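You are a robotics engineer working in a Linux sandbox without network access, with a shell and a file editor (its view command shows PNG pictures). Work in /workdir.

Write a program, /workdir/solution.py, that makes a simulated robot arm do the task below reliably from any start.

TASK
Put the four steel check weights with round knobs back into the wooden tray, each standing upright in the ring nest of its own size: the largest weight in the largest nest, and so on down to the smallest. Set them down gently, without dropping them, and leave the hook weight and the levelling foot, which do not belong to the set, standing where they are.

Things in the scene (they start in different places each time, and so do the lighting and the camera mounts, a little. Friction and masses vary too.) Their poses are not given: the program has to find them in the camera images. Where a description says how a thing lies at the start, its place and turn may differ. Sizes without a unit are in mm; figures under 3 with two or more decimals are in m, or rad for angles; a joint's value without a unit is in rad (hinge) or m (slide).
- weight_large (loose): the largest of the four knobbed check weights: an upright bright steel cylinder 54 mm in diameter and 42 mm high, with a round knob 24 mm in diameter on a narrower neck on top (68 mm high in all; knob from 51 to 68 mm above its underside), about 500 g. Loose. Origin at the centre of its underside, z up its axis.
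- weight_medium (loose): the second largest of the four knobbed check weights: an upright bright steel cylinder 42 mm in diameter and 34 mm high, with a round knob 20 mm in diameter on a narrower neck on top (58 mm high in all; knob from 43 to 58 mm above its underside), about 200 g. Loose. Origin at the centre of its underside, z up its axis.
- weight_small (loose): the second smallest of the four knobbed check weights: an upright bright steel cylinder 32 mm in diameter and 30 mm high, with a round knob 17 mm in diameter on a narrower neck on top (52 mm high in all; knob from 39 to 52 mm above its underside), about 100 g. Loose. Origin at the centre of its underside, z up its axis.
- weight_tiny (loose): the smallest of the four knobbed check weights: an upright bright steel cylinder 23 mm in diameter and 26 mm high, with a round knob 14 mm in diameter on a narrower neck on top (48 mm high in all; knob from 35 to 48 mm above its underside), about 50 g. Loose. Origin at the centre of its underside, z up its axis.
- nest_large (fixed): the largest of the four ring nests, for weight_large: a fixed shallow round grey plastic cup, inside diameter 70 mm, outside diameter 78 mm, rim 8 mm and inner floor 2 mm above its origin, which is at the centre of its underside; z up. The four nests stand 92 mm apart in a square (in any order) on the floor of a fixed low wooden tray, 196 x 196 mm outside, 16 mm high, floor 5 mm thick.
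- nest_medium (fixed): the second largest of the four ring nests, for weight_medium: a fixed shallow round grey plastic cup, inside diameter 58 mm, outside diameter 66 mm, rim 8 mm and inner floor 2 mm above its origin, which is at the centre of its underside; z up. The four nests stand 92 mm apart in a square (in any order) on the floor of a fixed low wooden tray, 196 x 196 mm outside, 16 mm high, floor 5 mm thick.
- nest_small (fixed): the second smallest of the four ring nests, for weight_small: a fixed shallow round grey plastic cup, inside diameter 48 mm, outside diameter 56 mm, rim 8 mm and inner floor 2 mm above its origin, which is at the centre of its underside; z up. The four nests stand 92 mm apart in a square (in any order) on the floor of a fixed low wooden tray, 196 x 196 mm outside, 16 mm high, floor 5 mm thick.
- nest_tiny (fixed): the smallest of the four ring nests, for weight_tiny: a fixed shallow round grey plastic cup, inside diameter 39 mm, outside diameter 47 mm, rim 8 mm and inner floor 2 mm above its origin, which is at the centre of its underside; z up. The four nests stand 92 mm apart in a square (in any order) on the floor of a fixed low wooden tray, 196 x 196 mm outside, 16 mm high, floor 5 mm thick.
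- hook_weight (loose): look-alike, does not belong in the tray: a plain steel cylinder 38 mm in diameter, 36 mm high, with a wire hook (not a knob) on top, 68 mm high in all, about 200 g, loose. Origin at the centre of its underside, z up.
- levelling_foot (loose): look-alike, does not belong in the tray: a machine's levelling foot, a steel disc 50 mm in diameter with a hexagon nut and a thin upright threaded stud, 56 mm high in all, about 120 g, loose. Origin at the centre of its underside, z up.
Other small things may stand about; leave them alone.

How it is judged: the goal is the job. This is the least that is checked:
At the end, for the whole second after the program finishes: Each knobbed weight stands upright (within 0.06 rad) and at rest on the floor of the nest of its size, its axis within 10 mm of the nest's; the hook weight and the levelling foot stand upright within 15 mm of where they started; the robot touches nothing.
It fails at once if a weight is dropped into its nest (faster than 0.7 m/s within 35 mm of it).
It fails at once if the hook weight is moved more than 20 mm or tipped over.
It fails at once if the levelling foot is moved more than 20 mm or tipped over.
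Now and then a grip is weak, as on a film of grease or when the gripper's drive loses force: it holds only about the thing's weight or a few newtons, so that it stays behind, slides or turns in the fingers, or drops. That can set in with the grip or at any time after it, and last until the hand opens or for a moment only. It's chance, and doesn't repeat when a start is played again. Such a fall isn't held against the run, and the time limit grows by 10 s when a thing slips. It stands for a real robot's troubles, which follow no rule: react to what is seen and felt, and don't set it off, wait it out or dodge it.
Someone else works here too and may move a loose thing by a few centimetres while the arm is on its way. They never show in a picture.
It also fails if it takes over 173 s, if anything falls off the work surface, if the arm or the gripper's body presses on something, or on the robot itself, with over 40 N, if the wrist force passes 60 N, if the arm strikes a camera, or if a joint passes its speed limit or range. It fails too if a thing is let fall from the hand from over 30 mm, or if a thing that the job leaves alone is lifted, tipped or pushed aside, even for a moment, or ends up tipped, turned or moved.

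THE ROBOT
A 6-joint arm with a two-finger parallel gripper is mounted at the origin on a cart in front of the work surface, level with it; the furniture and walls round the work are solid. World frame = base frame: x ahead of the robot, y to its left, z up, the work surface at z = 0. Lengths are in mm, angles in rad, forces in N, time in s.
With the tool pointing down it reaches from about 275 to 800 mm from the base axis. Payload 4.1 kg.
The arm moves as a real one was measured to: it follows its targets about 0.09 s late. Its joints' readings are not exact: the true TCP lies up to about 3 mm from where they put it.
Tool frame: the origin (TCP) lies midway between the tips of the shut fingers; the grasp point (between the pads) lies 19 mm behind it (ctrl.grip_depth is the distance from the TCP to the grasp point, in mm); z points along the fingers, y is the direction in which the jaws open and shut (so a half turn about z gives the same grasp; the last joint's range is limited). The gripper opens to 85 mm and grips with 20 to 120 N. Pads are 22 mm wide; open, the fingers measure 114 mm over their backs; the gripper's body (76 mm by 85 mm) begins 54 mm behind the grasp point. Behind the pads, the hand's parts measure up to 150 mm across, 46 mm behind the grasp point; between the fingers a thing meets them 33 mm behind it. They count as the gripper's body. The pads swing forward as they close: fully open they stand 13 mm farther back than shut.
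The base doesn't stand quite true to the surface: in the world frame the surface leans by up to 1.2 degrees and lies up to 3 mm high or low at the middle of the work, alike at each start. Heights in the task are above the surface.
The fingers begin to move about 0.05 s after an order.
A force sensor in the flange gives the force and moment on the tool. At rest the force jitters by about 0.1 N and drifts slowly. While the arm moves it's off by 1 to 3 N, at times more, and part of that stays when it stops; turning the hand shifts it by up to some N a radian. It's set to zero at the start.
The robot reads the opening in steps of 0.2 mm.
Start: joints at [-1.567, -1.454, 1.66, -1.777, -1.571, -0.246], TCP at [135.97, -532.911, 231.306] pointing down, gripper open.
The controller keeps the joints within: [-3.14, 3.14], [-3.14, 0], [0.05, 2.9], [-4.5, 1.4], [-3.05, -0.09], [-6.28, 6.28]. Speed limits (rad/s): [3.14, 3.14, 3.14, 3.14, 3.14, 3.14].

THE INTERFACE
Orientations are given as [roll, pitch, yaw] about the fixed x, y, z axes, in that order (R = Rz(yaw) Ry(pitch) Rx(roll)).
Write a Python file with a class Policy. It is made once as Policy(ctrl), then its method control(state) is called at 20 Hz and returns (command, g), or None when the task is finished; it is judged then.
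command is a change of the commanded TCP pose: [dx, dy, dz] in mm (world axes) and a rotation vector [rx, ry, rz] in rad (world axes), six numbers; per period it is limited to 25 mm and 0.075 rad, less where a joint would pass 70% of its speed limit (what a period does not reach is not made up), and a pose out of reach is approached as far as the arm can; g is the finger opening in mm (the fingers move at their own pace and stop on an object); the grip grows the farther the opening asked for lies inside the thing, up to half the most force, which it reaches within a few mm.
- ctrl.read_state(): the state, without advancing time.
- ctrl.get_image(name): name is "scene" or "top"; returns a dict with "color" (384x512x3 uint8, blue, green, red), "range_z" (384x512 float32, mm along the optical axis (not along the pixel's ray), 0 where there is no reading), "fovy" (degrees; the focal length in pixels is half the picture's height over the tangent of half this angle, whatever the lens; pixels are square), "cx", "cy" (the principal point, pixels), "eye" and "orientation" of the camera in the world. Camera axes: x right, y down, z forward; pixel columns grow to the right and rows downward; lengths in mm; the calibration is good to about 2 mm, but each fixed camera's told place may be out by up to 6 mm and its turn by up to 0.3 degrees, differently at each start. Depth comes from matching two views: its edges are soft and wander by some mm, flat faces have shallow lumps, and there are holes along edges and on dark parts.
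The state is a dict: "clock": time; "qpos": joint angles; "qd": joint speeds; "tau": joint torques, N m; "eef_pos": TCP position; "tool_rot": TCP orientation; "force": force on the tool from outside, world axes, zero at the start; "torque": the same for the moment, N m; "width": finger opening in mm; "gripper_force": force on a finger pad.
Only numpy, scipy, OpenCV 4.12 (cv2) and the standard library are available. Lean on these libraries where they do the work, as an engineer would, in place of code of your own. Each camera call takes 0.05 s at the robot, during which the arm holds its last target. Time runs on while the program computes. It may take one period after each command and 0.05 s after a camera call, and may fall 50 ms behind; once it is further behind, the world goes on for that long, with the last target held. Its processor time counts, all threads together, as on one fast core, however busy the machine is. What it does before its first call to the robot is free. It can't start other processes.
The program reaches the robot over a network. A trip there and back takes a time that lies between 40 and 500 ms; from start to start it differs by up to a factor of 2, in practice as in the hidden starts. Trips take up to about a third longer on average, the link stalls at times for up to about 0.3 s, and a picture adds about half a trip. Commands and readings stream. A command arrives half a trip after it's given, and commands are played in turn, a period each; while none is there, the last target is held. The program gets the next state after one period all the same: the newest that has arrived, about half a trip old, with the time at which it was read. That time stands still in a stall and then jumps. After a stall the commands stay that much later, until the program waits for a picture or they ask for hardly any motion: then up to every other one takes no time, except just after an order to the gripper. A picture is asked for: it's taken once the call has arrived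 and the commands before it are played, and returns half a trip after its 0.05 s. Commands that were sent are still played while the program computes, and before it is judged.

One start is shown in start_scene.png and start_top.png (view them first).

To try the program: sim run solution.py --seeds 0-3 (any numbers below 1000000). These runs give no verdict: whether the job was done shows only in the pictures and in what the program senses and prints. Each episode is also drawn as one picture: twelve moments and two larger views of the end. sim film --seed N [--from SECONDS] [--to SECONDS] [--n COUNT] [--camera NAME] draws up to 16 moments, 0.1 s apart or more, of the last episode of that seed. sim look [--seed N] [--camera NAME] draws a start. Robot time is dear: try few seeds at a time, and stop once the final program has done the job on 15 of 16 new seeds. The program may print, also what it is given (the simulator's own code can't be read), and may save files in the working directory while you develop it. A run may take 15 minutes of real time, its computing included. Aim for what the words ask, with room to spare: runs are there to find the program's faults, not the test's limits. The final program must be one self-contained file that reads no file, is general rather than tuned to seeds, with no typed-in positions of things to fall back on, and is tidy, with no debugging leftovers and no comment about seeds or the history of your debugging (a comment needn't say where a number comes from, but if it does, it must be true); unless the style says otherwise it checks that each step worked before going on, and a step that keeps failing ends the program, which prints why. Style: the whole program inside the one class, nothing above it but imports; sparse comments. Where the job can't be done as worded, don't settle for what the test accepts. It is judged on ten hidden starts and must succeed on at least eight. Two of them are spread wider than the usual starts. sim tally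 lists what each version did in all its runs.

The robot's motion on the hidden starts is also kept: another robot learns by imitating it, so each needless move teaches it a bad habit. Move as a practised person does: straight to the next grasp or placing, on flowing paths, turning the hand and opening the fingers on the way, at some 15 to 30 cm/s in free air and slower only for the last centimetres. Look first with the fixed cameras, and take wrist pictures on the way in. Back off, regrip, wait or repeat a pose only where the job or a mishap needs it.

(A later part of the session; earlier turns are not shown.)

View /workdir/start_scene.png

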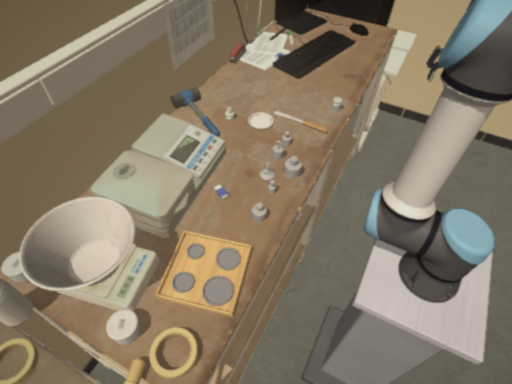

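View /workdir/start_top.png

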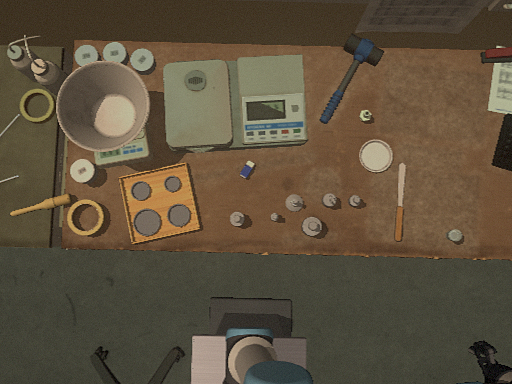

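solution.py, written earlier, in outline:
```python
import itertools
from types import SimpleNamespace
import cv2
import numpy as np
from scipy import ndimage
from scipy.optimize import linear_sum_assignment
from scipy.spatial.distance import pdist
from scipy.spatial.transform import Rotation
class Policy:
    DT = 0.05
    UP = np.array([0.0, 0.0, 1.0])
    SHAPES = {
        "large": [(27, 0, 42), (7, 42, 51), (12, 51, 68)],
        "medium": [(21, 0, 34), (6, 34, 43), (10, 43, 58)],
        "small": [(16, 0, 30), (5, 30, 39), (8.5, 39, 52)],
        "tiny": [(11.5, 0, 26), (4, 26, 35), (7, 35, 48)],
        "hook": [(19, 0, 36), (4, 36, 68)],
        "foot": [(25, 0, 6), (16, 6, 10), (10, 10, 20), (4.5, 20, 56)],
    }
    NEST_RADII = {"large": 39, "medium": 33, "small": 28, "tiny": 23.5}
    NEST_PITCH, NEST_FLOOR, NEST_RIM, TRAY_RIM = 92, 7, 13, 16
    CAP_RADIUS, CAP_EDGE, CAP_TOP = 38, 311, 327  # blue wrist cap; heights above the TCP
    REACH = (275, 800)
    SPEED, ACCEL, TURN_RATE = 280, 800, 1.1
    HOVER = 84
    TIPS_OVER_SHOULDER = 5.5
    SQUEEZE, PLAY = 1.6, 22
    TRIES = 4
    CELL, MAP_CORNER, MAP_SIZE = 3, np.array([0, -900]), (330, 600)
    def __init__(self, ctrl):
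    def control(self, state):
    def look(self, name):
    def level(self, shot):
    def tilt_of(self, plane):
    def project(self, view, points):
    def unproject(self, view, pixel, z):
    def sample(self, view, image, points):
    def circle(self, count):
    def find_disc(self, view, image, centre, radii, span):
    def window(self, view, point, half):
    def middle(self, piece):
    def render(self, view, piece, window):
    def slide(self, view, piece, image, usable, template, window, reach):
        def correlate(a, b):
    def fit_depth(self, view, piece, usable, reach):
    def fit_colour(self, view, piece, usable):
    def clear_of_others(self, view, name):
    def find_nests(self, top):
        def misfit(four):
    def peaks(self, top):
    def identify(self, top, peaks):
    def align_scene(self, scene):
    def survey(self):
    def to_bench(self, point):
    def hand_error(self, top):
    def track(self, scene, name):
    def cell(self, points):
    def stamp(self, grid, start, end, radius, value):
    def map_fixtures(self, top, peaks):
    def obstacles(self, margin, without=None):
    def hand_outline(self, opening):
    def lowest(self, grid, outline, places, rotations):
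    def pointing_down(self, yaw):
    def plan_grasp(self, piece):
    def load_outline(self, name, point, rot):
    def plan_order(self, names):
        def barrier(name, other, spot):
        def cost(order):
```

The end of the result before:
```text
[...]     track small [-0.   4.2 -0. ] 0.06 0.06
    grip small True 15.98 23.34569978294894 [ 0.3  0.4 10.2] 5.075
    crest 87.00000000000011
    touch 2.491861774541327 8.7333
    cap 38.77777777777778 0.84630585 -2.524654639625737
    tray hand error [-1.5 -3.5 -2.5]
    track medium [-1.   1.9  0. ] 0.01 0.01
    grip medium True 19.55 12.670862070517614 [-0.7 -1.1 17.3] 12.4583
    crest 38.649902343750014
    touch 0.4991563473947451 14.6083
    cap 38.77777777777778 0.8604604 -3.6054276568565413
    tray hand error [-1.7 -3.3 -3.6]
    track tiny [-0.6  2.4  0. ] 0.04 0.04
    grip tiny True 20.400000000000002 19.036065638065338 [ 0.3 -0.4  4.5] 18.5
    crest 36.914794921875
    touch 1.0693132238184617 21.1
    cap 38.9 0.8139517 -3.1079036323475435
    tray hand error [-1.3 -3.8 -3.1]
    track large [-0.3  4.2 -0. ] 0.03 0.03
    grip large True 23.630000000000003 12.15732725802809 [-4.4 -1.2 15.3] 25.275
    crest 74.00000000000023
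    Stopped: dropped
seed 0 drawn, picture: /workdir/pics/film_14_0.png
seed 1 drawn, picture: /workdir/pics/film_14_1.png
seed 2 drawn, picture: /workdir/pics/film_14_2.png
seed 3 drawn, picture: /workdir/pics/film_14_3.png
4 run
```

```bash
cd /workdir; cat > lg.py <<'E'
import pickle,numpy as np
np.set_printoptions(precision=1,suppress=True,linewidth=190)
def read(key):
    f=open(f'logs/{key}.pkl','rb'); out=[]
    while True:
        try: out.append(pickle.load(f))
        except EOFError: return out
def show(key,a,b):
    for k,v in read(key):
        if k=='im':
            if a<v[2]['clock']<b: print('IMAGE',v[0],v[2]['clock'],v[2]['eef_pos'])
        elif a<v[0]['clock']<b:
            s=v[0]; print('%.2f'%s['clock'],s['eef_pos'],'cmd',v[1],v[2] and v[2][0][:3],v[2] and v[2][1],'w %.1f gf %.1f'%(s['width'],s['gripper_force']),s['force'])
if __name__=='__main__':
    import sys; show(sys.argv[1],float(sys.argv[2]),float(sys.argv[3]))
E
python3 lg.py 451.34 2.3 5.4; echo; python3 lg.py 451.34 24.9 28
```

View /workdir/pics/film_14_3.png

```text
2.33 [ 317.6 -435.7  154.2] cmd [ 389.4 -399.3  118.7] [12.   6.4 -4.7] 39.0 w 38.9 gf 0.0 [ 0.4 -0.4 -0.7]
2.38 [ 329.6 -429.2  149.4] cmd [ 401.5 -392.8  114.2] [12.   6.4 -4.7] 39.0 w 38.9 gf 0.0 [-0.5 -0.5 -0.2]
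2.42 [ 341.6 -422.8  144.7] cmd [ 413.5 -386.3  109.7] [12.   6.4 -4.7] 39.0 w 38.9 gf 0.0 [-0.  -1.1 -0.3]
2.48 [ 353.6 -416.3  140. ] cmd [ 425.4 -379.9  105.2] [11.8  6.3 -4.7] 39.0 w 38.9 gf 0.0 [-0.3 -1.  -0.8]
2.52 [ 365.7 -409.9  135.3] cmd [ 436.4 -374.   100.8] [10.9  5.9 -4.7] 39.0 w 38.9 gf 0.0 [-1.1 -0.8 -0.2]
2.57 [ 375.7 -404.5  131.4] cmd [ 446.  -368.9   96.3] [ 9.5  5.1 -4.7] 39.0 w 38.9 gf 0.0 [-1.3 -0.6 -0.7]
2.62 [ 389.7 -397.   126. ] cmd [ 453.7 -364.7   92.1] [ 7.7  4.1 -4.4] 39.0 w 38.9 gf 0.0 [ 0.2 -0.4 -1.6]
2.67 [ 401.7 -390.5  121.3] cmd [ 459.5 -361.6   88.6] [ 5.7  3.1 -3.6] 39.0 w 38.9 gf 0.0 [-0.3 -0.1 -2. ]
2.73 [ 413.7 -384.1  116.6] cmd [ 463.2 -359.6   86.1] [ 3.7  2.  -2.6] 39.0 w 38.9 gf 0.0 [ 0.6 -0.5 -0.8]
2.77 [ 425.4 -377.8  111.9] cmd [ 465.3 -358.5   84.6] [ 2.   1.1 -1.5] 39.0 w 38.9 gf 0.0 [ 0.9 -0.7 -0.3]
2.82 [ 434.6 -372.8  108. ] cmd [ 466.  -358.1   84.1] [ 0.8  0.4 -0.6] 39.0 w 38.9 gf 0.0 [ 0.6 -0.2 -0.9]
2.88 [ 446.1 -366.6  102.5] cmd [ 466.1 -358.    84. ] [ 0.1  0.  -0.1] 39.0 w 38.9 gf 0.0 [ 0.4 -1.1 -0.9]
2.92 [ 452.9 -362.9   98.9] cmd [ 466.1 -358.    84. ] [0. 0. 0.] 39.0 w 38.9 gf 0.0 [ 0.2  0.5 -1.9]
2.96 [ 458.4 -359.8   95.6] cmd [ 466.1 -358.    84. ] [0. 0. 0.] 39.0 w 38.9 gf 0.0 [ 1.4  0.1 -1.6]
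IMAGE top 3.3333 [ 468.8 -354.3   88.7]
IMAGE scene 3.65 [ 468.8 -354.3   88.7]
3.02 [ 464.5 -356.5   91.6] cmd [ 467.1 -356.9   88.9] [-0.1  0.2 -0.1] 39.0 w 38.9 gf 0.0 [ 0.7 -0.4 -1.4]
3.83 [ 468.8 -354.3   88.7] cmd [ 466.6 -355.5   88.1] [-0.5  1.4 -0.7] 39.0 w 38.9 gf 0.0 [-0.2 -0.9 -0.6]
3.88 [ 468.8 -354.4   88.7] cmd [ 466.2 -354.1   86.3] [-0.5  1.4 -1.8] 39.0 w 38.9 gf 0.0 [-0.  -0.9 -0.7]
3.92 [ 468.8 -354.3   88.7] cmd [ 466.1 -353.8   83.3] [-0.1  0.2 -3.1] 39.0 w 38.9 gf 0.0 [-0.1 -0.7 -0.5]
3.98 [ 468.8 -354.3   88.7] cmd [ 466.1 -353.8   79.1] [-0.1 -0.  -4.2] 39.0 w 38.9 gf 0.0 [-0.4 -1.  -0.6]
4.03 [ 468.8 -354.3   88.6] cmd [ 466.1 -353.8   74.3] [-0.1 -0.  -4.8] 39.0 w 38.9 gf 0.0 [-0.1 -1.1 -0.5]
4.08 [ 468.6 -353.8   88.4] cmd [ 466.1 -353.8   69.5] [-0.1 -0.  -4.8] 39.0 w 38.9 gf 0.0 [-0.7 -1.  -0. ]
4.13 [ 468.3 -352.7   87.6] cmd [ 466.1 -353.8   64.6] [-0.1 -0.  -4.8] 39.0 w 38.9 gf 0.0 [-0.2 -1.1 -0.1]
4.18 [ 468.  -351.8   85.8] cmd [ 466.1 -353.8   59.8] [-0.1 -0.  -4.8] 39.0 w 38.9 gf 0.0 [ 0.1  0.1 -0.7]
4.23 [ 467.9 -351.3   83. ] cmd [ 466.1 -353.8   55. ] [-0.1 -0.  -4.8] 39.0 w 38.9 gf 0.0 [ 0.1 -0.3 -0. ]
4.28 [ 467.7 -351.2   79.4] cmd [ 466.1 -353.8   50.1] [-0.1 -0.  -4.8] 39.0 w 38.9 gf 0.0 [-0.3 -0.2  0.1]
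4.33 [ 467.7 -351.2   75. ] cmd [ 466.1 -353.8   45.3] [-0.1 -0.  -4.8] 39.0 w 38.9 gf 0.0 [-1.1 -1.4 -0.9]
4.38 [ 467.6 -351.2   70.4] cmd [ 466.1 -353.8   41.2] [-0.1 -0.  -4.2] 39.0 w 38.9 gf 0.0 [-0.9 -1.  -0.3]
4.42 [ 467.5 -351.2   67.2] cmd [ 466.1 -353.8   38.1] [-0.  -0.  -3.1] 39.0 w 38.9 gf 0.0 [-0.5  0.  -0.2]
4.48 [ 467.4 -351.3   60.7] cmd [ 466.1 -353.8   36.3] [-0.  -0.  -1.8] 39.0 w 38.9 gf 0.0 [-0.1  0.   0.2]
4.53 [ 467.4 -351.3   55.8] cmd [ 466.1 -353.8   35.6] [-0.  -0.  -0.7] 39.0 w 38.9 gf 0.0 [-0.7 -0.5 -1. ]
4.58 [ 467.3 -351.4   51. ] cmd [ 466.1 -353.8   35.5] [-0.  -0.  -0.1] 39.0 w 38.9 gf 0.0 [-0.2 -0.4  0.1]
4.63 [ 467.2 -351.4   46.3] cmd [ 466.1 -353.8   35.5] [0. 0. 0.] 15.4 w 38.9 gf 0.0 [-0.5  0.6 -0.7]
4.68 [ 467.1 -351.4   42.1] cmd [ 466.1 -353.8   35.5] [0. 0. 0.] 15.4 w 38.9 gf 0.0 [-0.3 -0.4 -1.2]
4.73 [ 467.  -351.4   38.9] cmd [ 466.1 -353.8   35.5] [0. 0. 0.] 15.4 w 38.9 gf 0.0 [-0.3  0.  -1.2]
4.78 [ 467.  -351.4   36.7] cmd [ 466.1 -353.8   35.5] [0. 0. 0.] 15.4 w 38.9 gf 0.0 [-0.4 -0.5 -1.1]
4.83 [ 467.  -351.4   35.6] cmd [ 466.1 -353.8   35.5] [0. 0. 0.] 15.4 w 38.9 gf 0.0 [-0.5  0.6 -0.7]
4.88 [ 467.  -351.4   35.2] cmd [ 466.1 -353.8   35.5] [0. 0. 0.] 15.4 w 37.6 gf 0.0 [-0.5  0.1 -0.2]
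4.93 [ 467.1 -351.5   35.2] cmd [ 466.1 -353.8   35.5] [0. 0. 0.] 15.4 w 30.6 gf 2.8 [0.9 1.  2.6]
4.97 [ 467.4 -351.8   35.7] cmd [ 466.1 -353.8   35.5] [0. 0. 0.] 15.4 w 24.7 gf 6.0 [ 1.1  2.2 12. ]
5.03 [ 467.6 -352.    36.1] cmd [ 466.1 -353.8   35.5] [0. 0. 0.] 15.4 w 16.5 gf 11.4 [-0.9  0.9 11.9]
5.08 [ 467.6 -352.    36.2] cmd [ 466.1 -353.8   35.6] [0.  0.  0.1] 15.4 w 16.0 gf 23.3 [ 0.3  0.4 10.2]
5.12 [ 467.6 -352.    36.2] cmd [ 466.1 -353.8   36.7] [0.  0.  1.1] 15.4 w 16.0 gf 23.6 [ 0.4  0.7 10.1]
5.17 [ 467.6 -352.    36.2] cmd [ 466.1 -353.8   39.5] [0.  0.  2.8] 15.4 w 16.0 gf 23.6 [ 0.1  0.4 10. ]
5.23 [ 467.6 -352.    36.2] cmd [ 466.1 -353.8   44.4] [0.1 0.1 4.9] 15.4 w 16.0 gf 23.6 [ 0.3  0.6 10. ]
5.28 [ 467.6 -352.    36.2] cmd [ 466.1 -353.8   51.4] [0.1 0.1 7. ] 15.4 w 16.0 gf 23.6 [0.5 0.4 9.7]
5.33 [ 467.6 -352.    36.2] cmd [ 466.1 -353.8   60.1] [0.1 0.1 8.6] 15.4 w 16.0 gf 23.6 [0.5 0.3 9.1]
5.38 [ 467.5 -351.9   36.3] cmd [ 466.1 -353.8   69.5] [0.1 0.1 9.4] 15.4 w 15.8 gf 22.5 [ 0.9 -0.9  2.1]

24.93 [ 462.9 -184.5   51.5] cmd [ 461.8 -187.    47.5] [0. 0. 0.] 22.4 w 46.1 gf 0.0 [-0.2  0.1 -0.8]
24.98 [ 462.8 -184.5   48.8] cmd [ 461.8 -187.    47.5] [0. 0. 0.] 22.4 w 46.1 gf 0.0 [ 0.1  0.5 -1. ]
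25.02 [ 462.8 -184.5   47. ] cmd [ 461.8 -187.    47.5] [0. 0. 0.] 22.4 w 46.1 gf 0.0 [ 0.1  0.8 -0.9]
25.07 [ 462.8 -184.5   45.9] cmd [ 461.8 -187.    47.5] [0. 0. 0.] 22.4 w 46.1 gf 0.0 [ 0.2  0.3 -0.9]
25.12 [ 462.8 -184.5   45.6] cmd [ 461.8 -187.    47.5] [0. 0. 0.] 22.4 w 44.5 gf 0.0 [-0.2  0.6 -0.8]
25.18 [ 462.8 -184.6   45.5] cmd [ 461.8 -187.    47.5] [0. 0. 0.] 22.4 w 37.7 gf 0.2 [-0.6  0.5 -0.3]
25.23 [ 463.4 -184.8   46. ] cmd [ 461.8 -187.    47.5] [0. 0. 0.] 22.4 w 30.3 gf 6.8 [ 4.   3.2 12. ]
25.27 [ 463.5 -185.2   46.5] cmd [ 461.8 -187.    47.6] [0.  0.  0.1] 22.4 w 23.6 gf 12.2 [-4.4 -1.2 15.3]
25.32 [ 463.5 -185.2   46.6] cmd [ 461.8 -187.    48.9] [0.  0.  1.2] 22.4 w 23.0 gf 28.5 [-1.9 -0.1 14.2]
25.38 [ 463.5 -185.2   46.6] cmd [ 461.8 -187.    52. ] [0.  0.  3.2] 22.4 w 23.0 gf 28.6 [-1.7 -0.2 13.8]
25.43 [ 463.5 -185.2   46.6] cmd [ 461.8 -187.    57.5] [0.1 0.1 5.5] 22.4 w 23.0 gf 32.9 [-1.8 -0.2 13.9]
25.48 [ 463.5 -185.2   46.6] cmd [ 461.8 -187.    65.3] [0.1 0.1 7.7] 22.4 w 23.0 gf 32.9 [-1.6 -0.2 14. ]
25.51 [ 463.5 -185.2   46.6] cmd [ 461.8 -187.    74.6] [0.1 0.1 9.3] 22.4 w 23.0 gf 32.7 [-1.5 -0.4 13.4]
25.57 [ 463.4 -185.1   46.7] cmd [ 461.8 -186.9   84.5] [0.1 0.2 9.9] 22.4 w 23.0 gf 29.4 [ 1.8 -1.6  3.4]
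25.62 [ 462.9 -184.6   47.3] cmd [ 461.7 -186.    94.4] [0.1 1.  9.9] 22.4 w 23.0 gf 26.3 [ 0.1 -0.5 -3.7]
25.68 [ 462.7 -184.3   49.8] cmd [ 461.7 -183.7  103.7] [0.  2.4 9.3] 22.4 w 23.0 gf 25.4 [ 0.3 -0.8 -3.6]
25.73 [ 462.7 -184.3   54.7] cmd [ 461.5 -179.4  111.5] [-0.   4.4  7.7] 22.4 w 23.0 gf 23.7 [-0.1  0.2 -3.8]
25.77 [ 462.8 -184.2   61.7] cmd [ 461.3 -172.8  117. ] [-0.2  6.7  5.4] 22.4 w 22.8 gf 19.4 [-0.2  0.  -3.6]
25.82 [ 462.9 -184.2   68.8] cmd [ 461.  -163.9  120.1] [-0.3  8.9  3.1] 22.4 w 22.8 gf 12.5 [ 0.5 -0.3 -2.8]
25.87 [ 463.2 -184.    78.4] cmd [ 461.  -163.9  120.1] None None w 22.4 gf 0.0 [-0.1 -1.3 -0.8]
```

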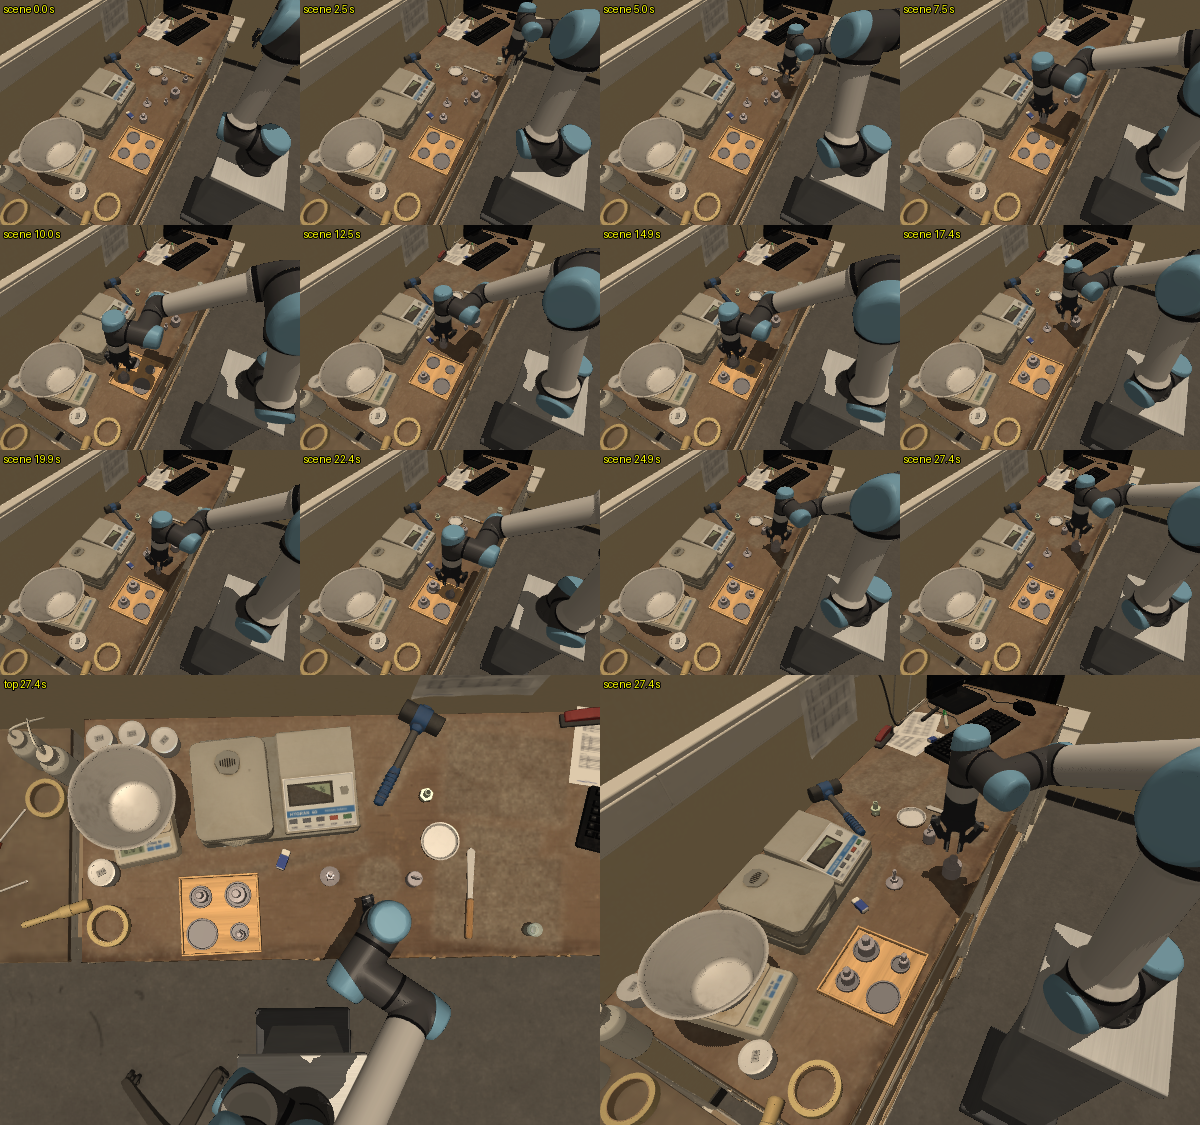

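```bash
cd /workdir; cat > an5.py <<'E'
from lg import *
from solution import Policy
import cv2
class C:
    def __init__(s,ims): s.ims=ims
    def get_image(s,n): return s.ims[n]
for key in('449.77','449.48','436.17','451.34'):
    ims=[v for k,v in read(key) if k=='im']
    ct=C(dict(top=ims[0][1],scene=ims[1][1])); p=Policy(ct); p.state=read(key)[2][1][0]; p.survey(); print('--',key,p.origin)
    err=None
    for n,im,s in ims[2:]:
        ct.ims[n]=im; V=p.look(n); pos=p.to_bench(s['eef_pos']); e=s['eef_pos']; zt=e[2]-(1.8-.0133*(e[0]-450)-.0056*e[1])-pos[2]
        if n=='top':
            o=[]
            for h in (295,303,311):
                c,r,ed=p.find_disc(V,2*V.cyan,pos+[0,0,h+zt],[38.5],15); o.append((c-pos)[:2])
            print('top',pos,o,round(r,1),'meanplane dz %.1f'%zt)
            if err is None: err=np.r_[o[1],0]
        else:
            d=(V.eye-pos)*[1,1,0]; a=np.arctan2(d[1],d[0])+np.linspace(-.6,.6,15); zs=np.arange(140,260,.5)
            P=pos+err+zs[:,None,None]*p.UP+37.5*np.c_[np.cos(a),np.sin(a),0*a]
            I=p.sample(V,V.bright,P).mean(1); g=I[8:]-I[:-8]
            pts=V.points[V.valid]-pos-err; m=(abs(pts[:,2]-200)<10)&(np.hypot(*pts.T[:2])<55)
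            print('   scene',pos,'edges',zs[4+g.argmax()],zs[4+g.argmin()],g.max().round(),g.min().round(),'dz %.1f'%zt,'r %.1f'%np.median(np.hypot(*pts[m].T[:2])))
E
python3 an5.py
```

```text
-- 449.77 [-4.6 -1.4 10.6]
top [ 519.  -225.6   84. ] [array([-1.5, -2.7]), array([-2.3, -1. ]), array([-2.9,  0.8])] 38.9 meanplane dz 1.1
   scene [ 519.  -225.6   84. ] edges 177.0 220.0 33.0 -42.0 dz 1.1 r 36.8
top [492.8 281.7  51. ] [array([-0.1,  0. ]), array([-0.6, -2. ]), array([-1.1, -4. ])] 38.9 meanplane dz 1.7
   scene [435.2 -58.   82.4] edges 178.5 220.5 35.0 -45.0 dz 1.5 r 39.8
top [582.  259.6  39.6] [array([0.8, 0. ]), array([-0.4, -2. ]), array([-1.5, -3.7])] 38.9 meanplane dz 1.5
   scene [642.  -75.1  82.4] edges 178.0 220.5 30.0 -41.0 dz 1.0 r 37.7
top [559.5 170.3  34.7] [array([-0.2, -1.1]), array([-1.2, -2.2]), array([-2.2, -3.2])] 38.8 meanplane dz 1.4
   scene [ 459.6 -315.9   82.4] edges 175.5 219.5 36.0 -38.0 dz 1.2 r 40.0
top [470.6 192.6  41.2] [array([-1.3, -1. ]), array([-1.5, -2.2]), array([-1.8, -3.5])] 38.9 meanplane dz 1.7
top [317.3 129.1 148.5] [array([-2.2,  0.2]), array([-0.1, -1.2]), array([ 0.8, -2.3])] 39.8 meanplane dz 2.0
-- 449.48 [ 3.7 -3.   5.8]
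top [ 604.  -191.8   84. ] [array([0.2, 2.1]), array([-1. ,  3.7]), array([-2.4,  5.2])] 38.6 meanplane dz -3.1
   scene [ 604.  -191.9   84. ] edges 171.5 215.5 39.0 -56.0 dz -3.1 r 38.9
top [457.5 262.9  40.6] [array([-1.5,  5. ]), array([-1.8,  3. ]), array([-1.9,  1.3])] 39.2 meanplane dz -1.9
   scene [439.7 -44.8  85.4] edges 173.5 216.5 40.0 -56.0 dz -2.6 r 38.2
top [547.2 283.5  37.3] [array([-0.4,  5.9]), array([-1.1,  3.9]), array([-2.1,  1.7])] 39.0 meanplane dz -2.0
   scene [ 502.  -234.4   85.3] edges 171.0 215.0 40.0 -55.0 dz -3.1 r 39.1
top [478.1 173.4  53.4] [array([-1.3,  4.2]), array([-1.8,  3. ]), array([-2. ,  1.9])] 39.1 meanplane dz -2.1
   scene [ 542.9 -356.2   85.3] edges 169.5 214.5 39.0 -44.0 dz -3.4 r 39.9
top [567.9 193.7  44.3] [array([-0.6,  5. ]), array([-1.7,  3.4]), array([-2.7,  2.2])] 38.7 meanplane dz -2.2
top [323.5 107.6 151.5] [array([-1.4,  3.9]), array([-0.8,  3. ]), array([0.1, 2.2])] 39.7 meanplane dz -2.1
-- 436.17 [-2.7  1.6  5.1]
top [ 447.8 -198.5   84. ] [array([1.2, 1.5]), array([1. , 2.9]), array([0.7, 4.3])] 38.8 meanplane dz -2.7
   scene [ 447.8 -198.5   84. ] edges 175.5 217.5 39.0 -54.0 dz -2.7 r 37.5
top [567.5 245.1  40.3] [array([2.4, 4.7]), array([1.4, 2.5]), array([0.3, 0.8])] 38.8 meanplane dz -1.7
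   scene [557.4  21.8  85. ] edges 176.5 218.0 40.0 -55.0 dz -2.2 r 38.8
top [477.7 263.8  53.9] [array([1.7, 4.2]), array([1.4, 2.3]), array([1. , 0.3])] 38.8 meanplane dz -1.8
   scene [ 590.  -193.8   84.9] edges 175.0 217.0 39.0 -54.0 dz -2.6 r 39.1
top [548.8 154.7  44.6] [array([1.9, 3.1]), array([1. , 2.1]), array([0. , 0.8])] 38.6 meanplane dz -1.9
   scene [ 514.4 -210.7   85. ] edges 175.0 217.0 37.0 -55.0 dz -2.7 r 38.3
top [458.7 173.9  36.2] [array([1.2, 3.2]), array([0.9, 2. ]), array([0.6, 0.7])] 39.1 meanplane dz -2.0
top [316.3 118.5 151.1] [array([-0.9,  5.4]), array([1. , 2.3]), array([2.8, 1. ])] 39.8 meanplane dz -2.2
-- 451.34 [1.6 2.9 7.2]
top [ 466.1 -358.    84. ] [array([ 1.6, -5.6]), array([ 1.4, -3.1]), array([ 1.2, -0.6])] 39.1 meanplane dz 1.1
   scene [ 466.1 -358.    84. ] edges 174.5 219.0 41.0 -40.0 dz 1.1 r 41.0
top [538.5 239.6  38.1] [array([1.2, 2. ]), array([ 0.5, -0. ]), array([-0.3, -1.7])] 39.1 meanplane dz -1.6
   scene [549.6  29.7  79. ] edges 174.5 216.5 39.0 -51.0 dz -0.6 r 40.6
top [542.5 147.1  42.6] [array([1.1, 0.2]), array([ 0.4, -0.9]), array([-0.5, -2. ])] 39.0 meanplane dz -1.2
   scene [ 494.9 -132.6   79. ] edges 174.5 218.0 40.0 -52.0 dz 0.1 r 40.6
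top [450.  143.6  35.4] [array([-0.1, -0.3]), array([-0.1, -1.3]), array([-0.3, -2.5])] 39.2 meanplane dz -1.2
   scene [ 461.  -192.1   79. ] edges 174.5 218.0 39.0 -52.0 dz 0.4 r 40.6
```

```bash
cd /workdir; cat > an6.py <<'E'
from lg import *
from solution import Policy
import cv2
class C:
    def __init__(s,ims): s.ims=ims
    def get_image(s,n): return s.ims[n]
rows=[]
for key in('449.77','449.48','436.17','451.34'):
    ims=[v for k,v in read(key) if k=='im']
    ct=C(dict(top=ims[0][1],scene=ims[1][1])); p=Policy(ct); p.state=read(key)[2][1][0]; p.survey(); print('--',key); row=[]
    S0=p.look('scene'); P0=dict(p.pieces)
    for n,im,s in ims[2:]:
        if n=='top': continue
        ct.ims[n]=im; V=p.look(n); pos=p.to_bench(s['eef_pos']); pc=min(p.pieces.values(),key=lambda q:np.linalg.norm((q.pos-pos)[:2]))
        u=p.clear_of_others(V,pc.name); d,m=p.fit_depth(V,pc,u,26); c=p.fit_colour(V,d,u); c2=p.fit_colour(V,c,u)
        d0=p.fit_depth(S0,pc,S0.known,3)[0]; c0=p.fit_colour(S0,d0,S0.known)
        print(f'{pc.name:7} depth',(d.pos-pc.pos)[:2],'col',(c.pos-pc.pos)[:2],(c2.pos-pc.pos)[:2],' start depth',(d0.pos-pc.pos)[:2],'col',(c0.pos-pc.pos)[:2])
        w=p.window(V,p.middle(c),19); o=p.render(V,c,w)[1]
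        g=np.clip((V.grey[w]+90)*2,0,255).astype('u1'); g=np.dstack([g]*3); g[~u[w]]=(g[~u[w]]*[.6,.6,1]).astype('u1')
        t=cv2.resize(np.hstack([im['color'][w],g]),None,fx=6,fy=6,interpolation=cv2.INTER_NEAREST)
        cv2.drawContours(t,cv2.findContours((cv2.resize(o,None,fx=6,fy=6)>.5).astype('u1'),0,1)[0],-1,(0,255,0),1,offset=(234,0)); row.append(t)
        del p.pieces[pc.name]
    rows.append(np.hstack(row))
cv2.imwrite('pics/d.png',np.vstack(rows))
E
python3 an6.py
```

View /workdir/pics/d.png

```text
-- 449.77
large   depth [-2.8  4.7] col [-0.1  1.5] [-0.7  0.5]  start depth [-0.7  7.1] col [0.2 0.8]
small   depth [-0.3  5.8] col [0.2 0.7] [-0. -0.]  start depth [3.1 2.5] col [-0.2  1.7]
tiny    depth [0.7 1.6] col [ 1.4 -0.8] [ 2.1 -1.1]  start depth [0.7 1.6] col [ 1.1 -0.2]
medium  depth [-0.   6.3] col [ 0.2 -0.7] [ 0.7 -2.1]  start depth [0.4 3.3] col [ 0.5 -1.4]
-- 449.48
small   depth [0.9 3.6] col [-0.2  1.5] [-0.6  1.3]  start depth [2.1 3.4] col [-0.3  0.6]
tiny    depth [0.9 2.3] col [ 0.6 -0.3] [ 0.2 -0.5]  start depth [0.9 2.3] col [ 0.2 -0.5]
large   depth [1.3 3. ] col [0.4 0.2] [0.3 1.7]  start depth [0.7 1.9] col [-0. -0.]
medium  depth [-0.6 -1.2] col [0.2 1. ] [-0.5 -0.2]  start depth [ 0.8 -0.5] col [-0.3  0.7]
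-- 436.17
small   depth [0.3 3. ] col [ 0.2 -0.6] [ 0. -0.]  start depth [ 1.3 -0.8] col [-0.7  0.4]
large   depth [14.7 -7.6] col [15.8 -8.8] [15.7 -9.5]  start depth [-1.6  2.2] col [-0.6  0.3]
medium  depth [0.3 1.7] col [ 0.3 -0.6] [0.4 0.2]  start depth [0.1 3.1] col [-0.3  0.6]
tiny    depth [1.5 0. ] col [ 0.8 -1.8] [ 1. -1.]  start depth [ 1.1 -0.2] col [ 0.5 -1.2]
-- 451.34
small   depth [ 1.3 -1.9] col [-0.   4.2] [-0.7  4.7]  start depth [ 2.2 -3. ] col [0. 0.]
medium  depth [0.2 1.3] col [-1.3  2.3] [-1.1  1.2]  start depth [-0.2 -1.3] col [ 0.3 -0.5]
tiny    depth [1.  3.3] col [-0.4  1.9] [-0.8  1.7]  start depth [2.1 5.3] col [ 0.3 -0.6]
large   depth [-13.1  27.2] col [-13.9  24.6] [-14.  26.]  start depth [-0.   3.7] col [-0.7  0.4]
```

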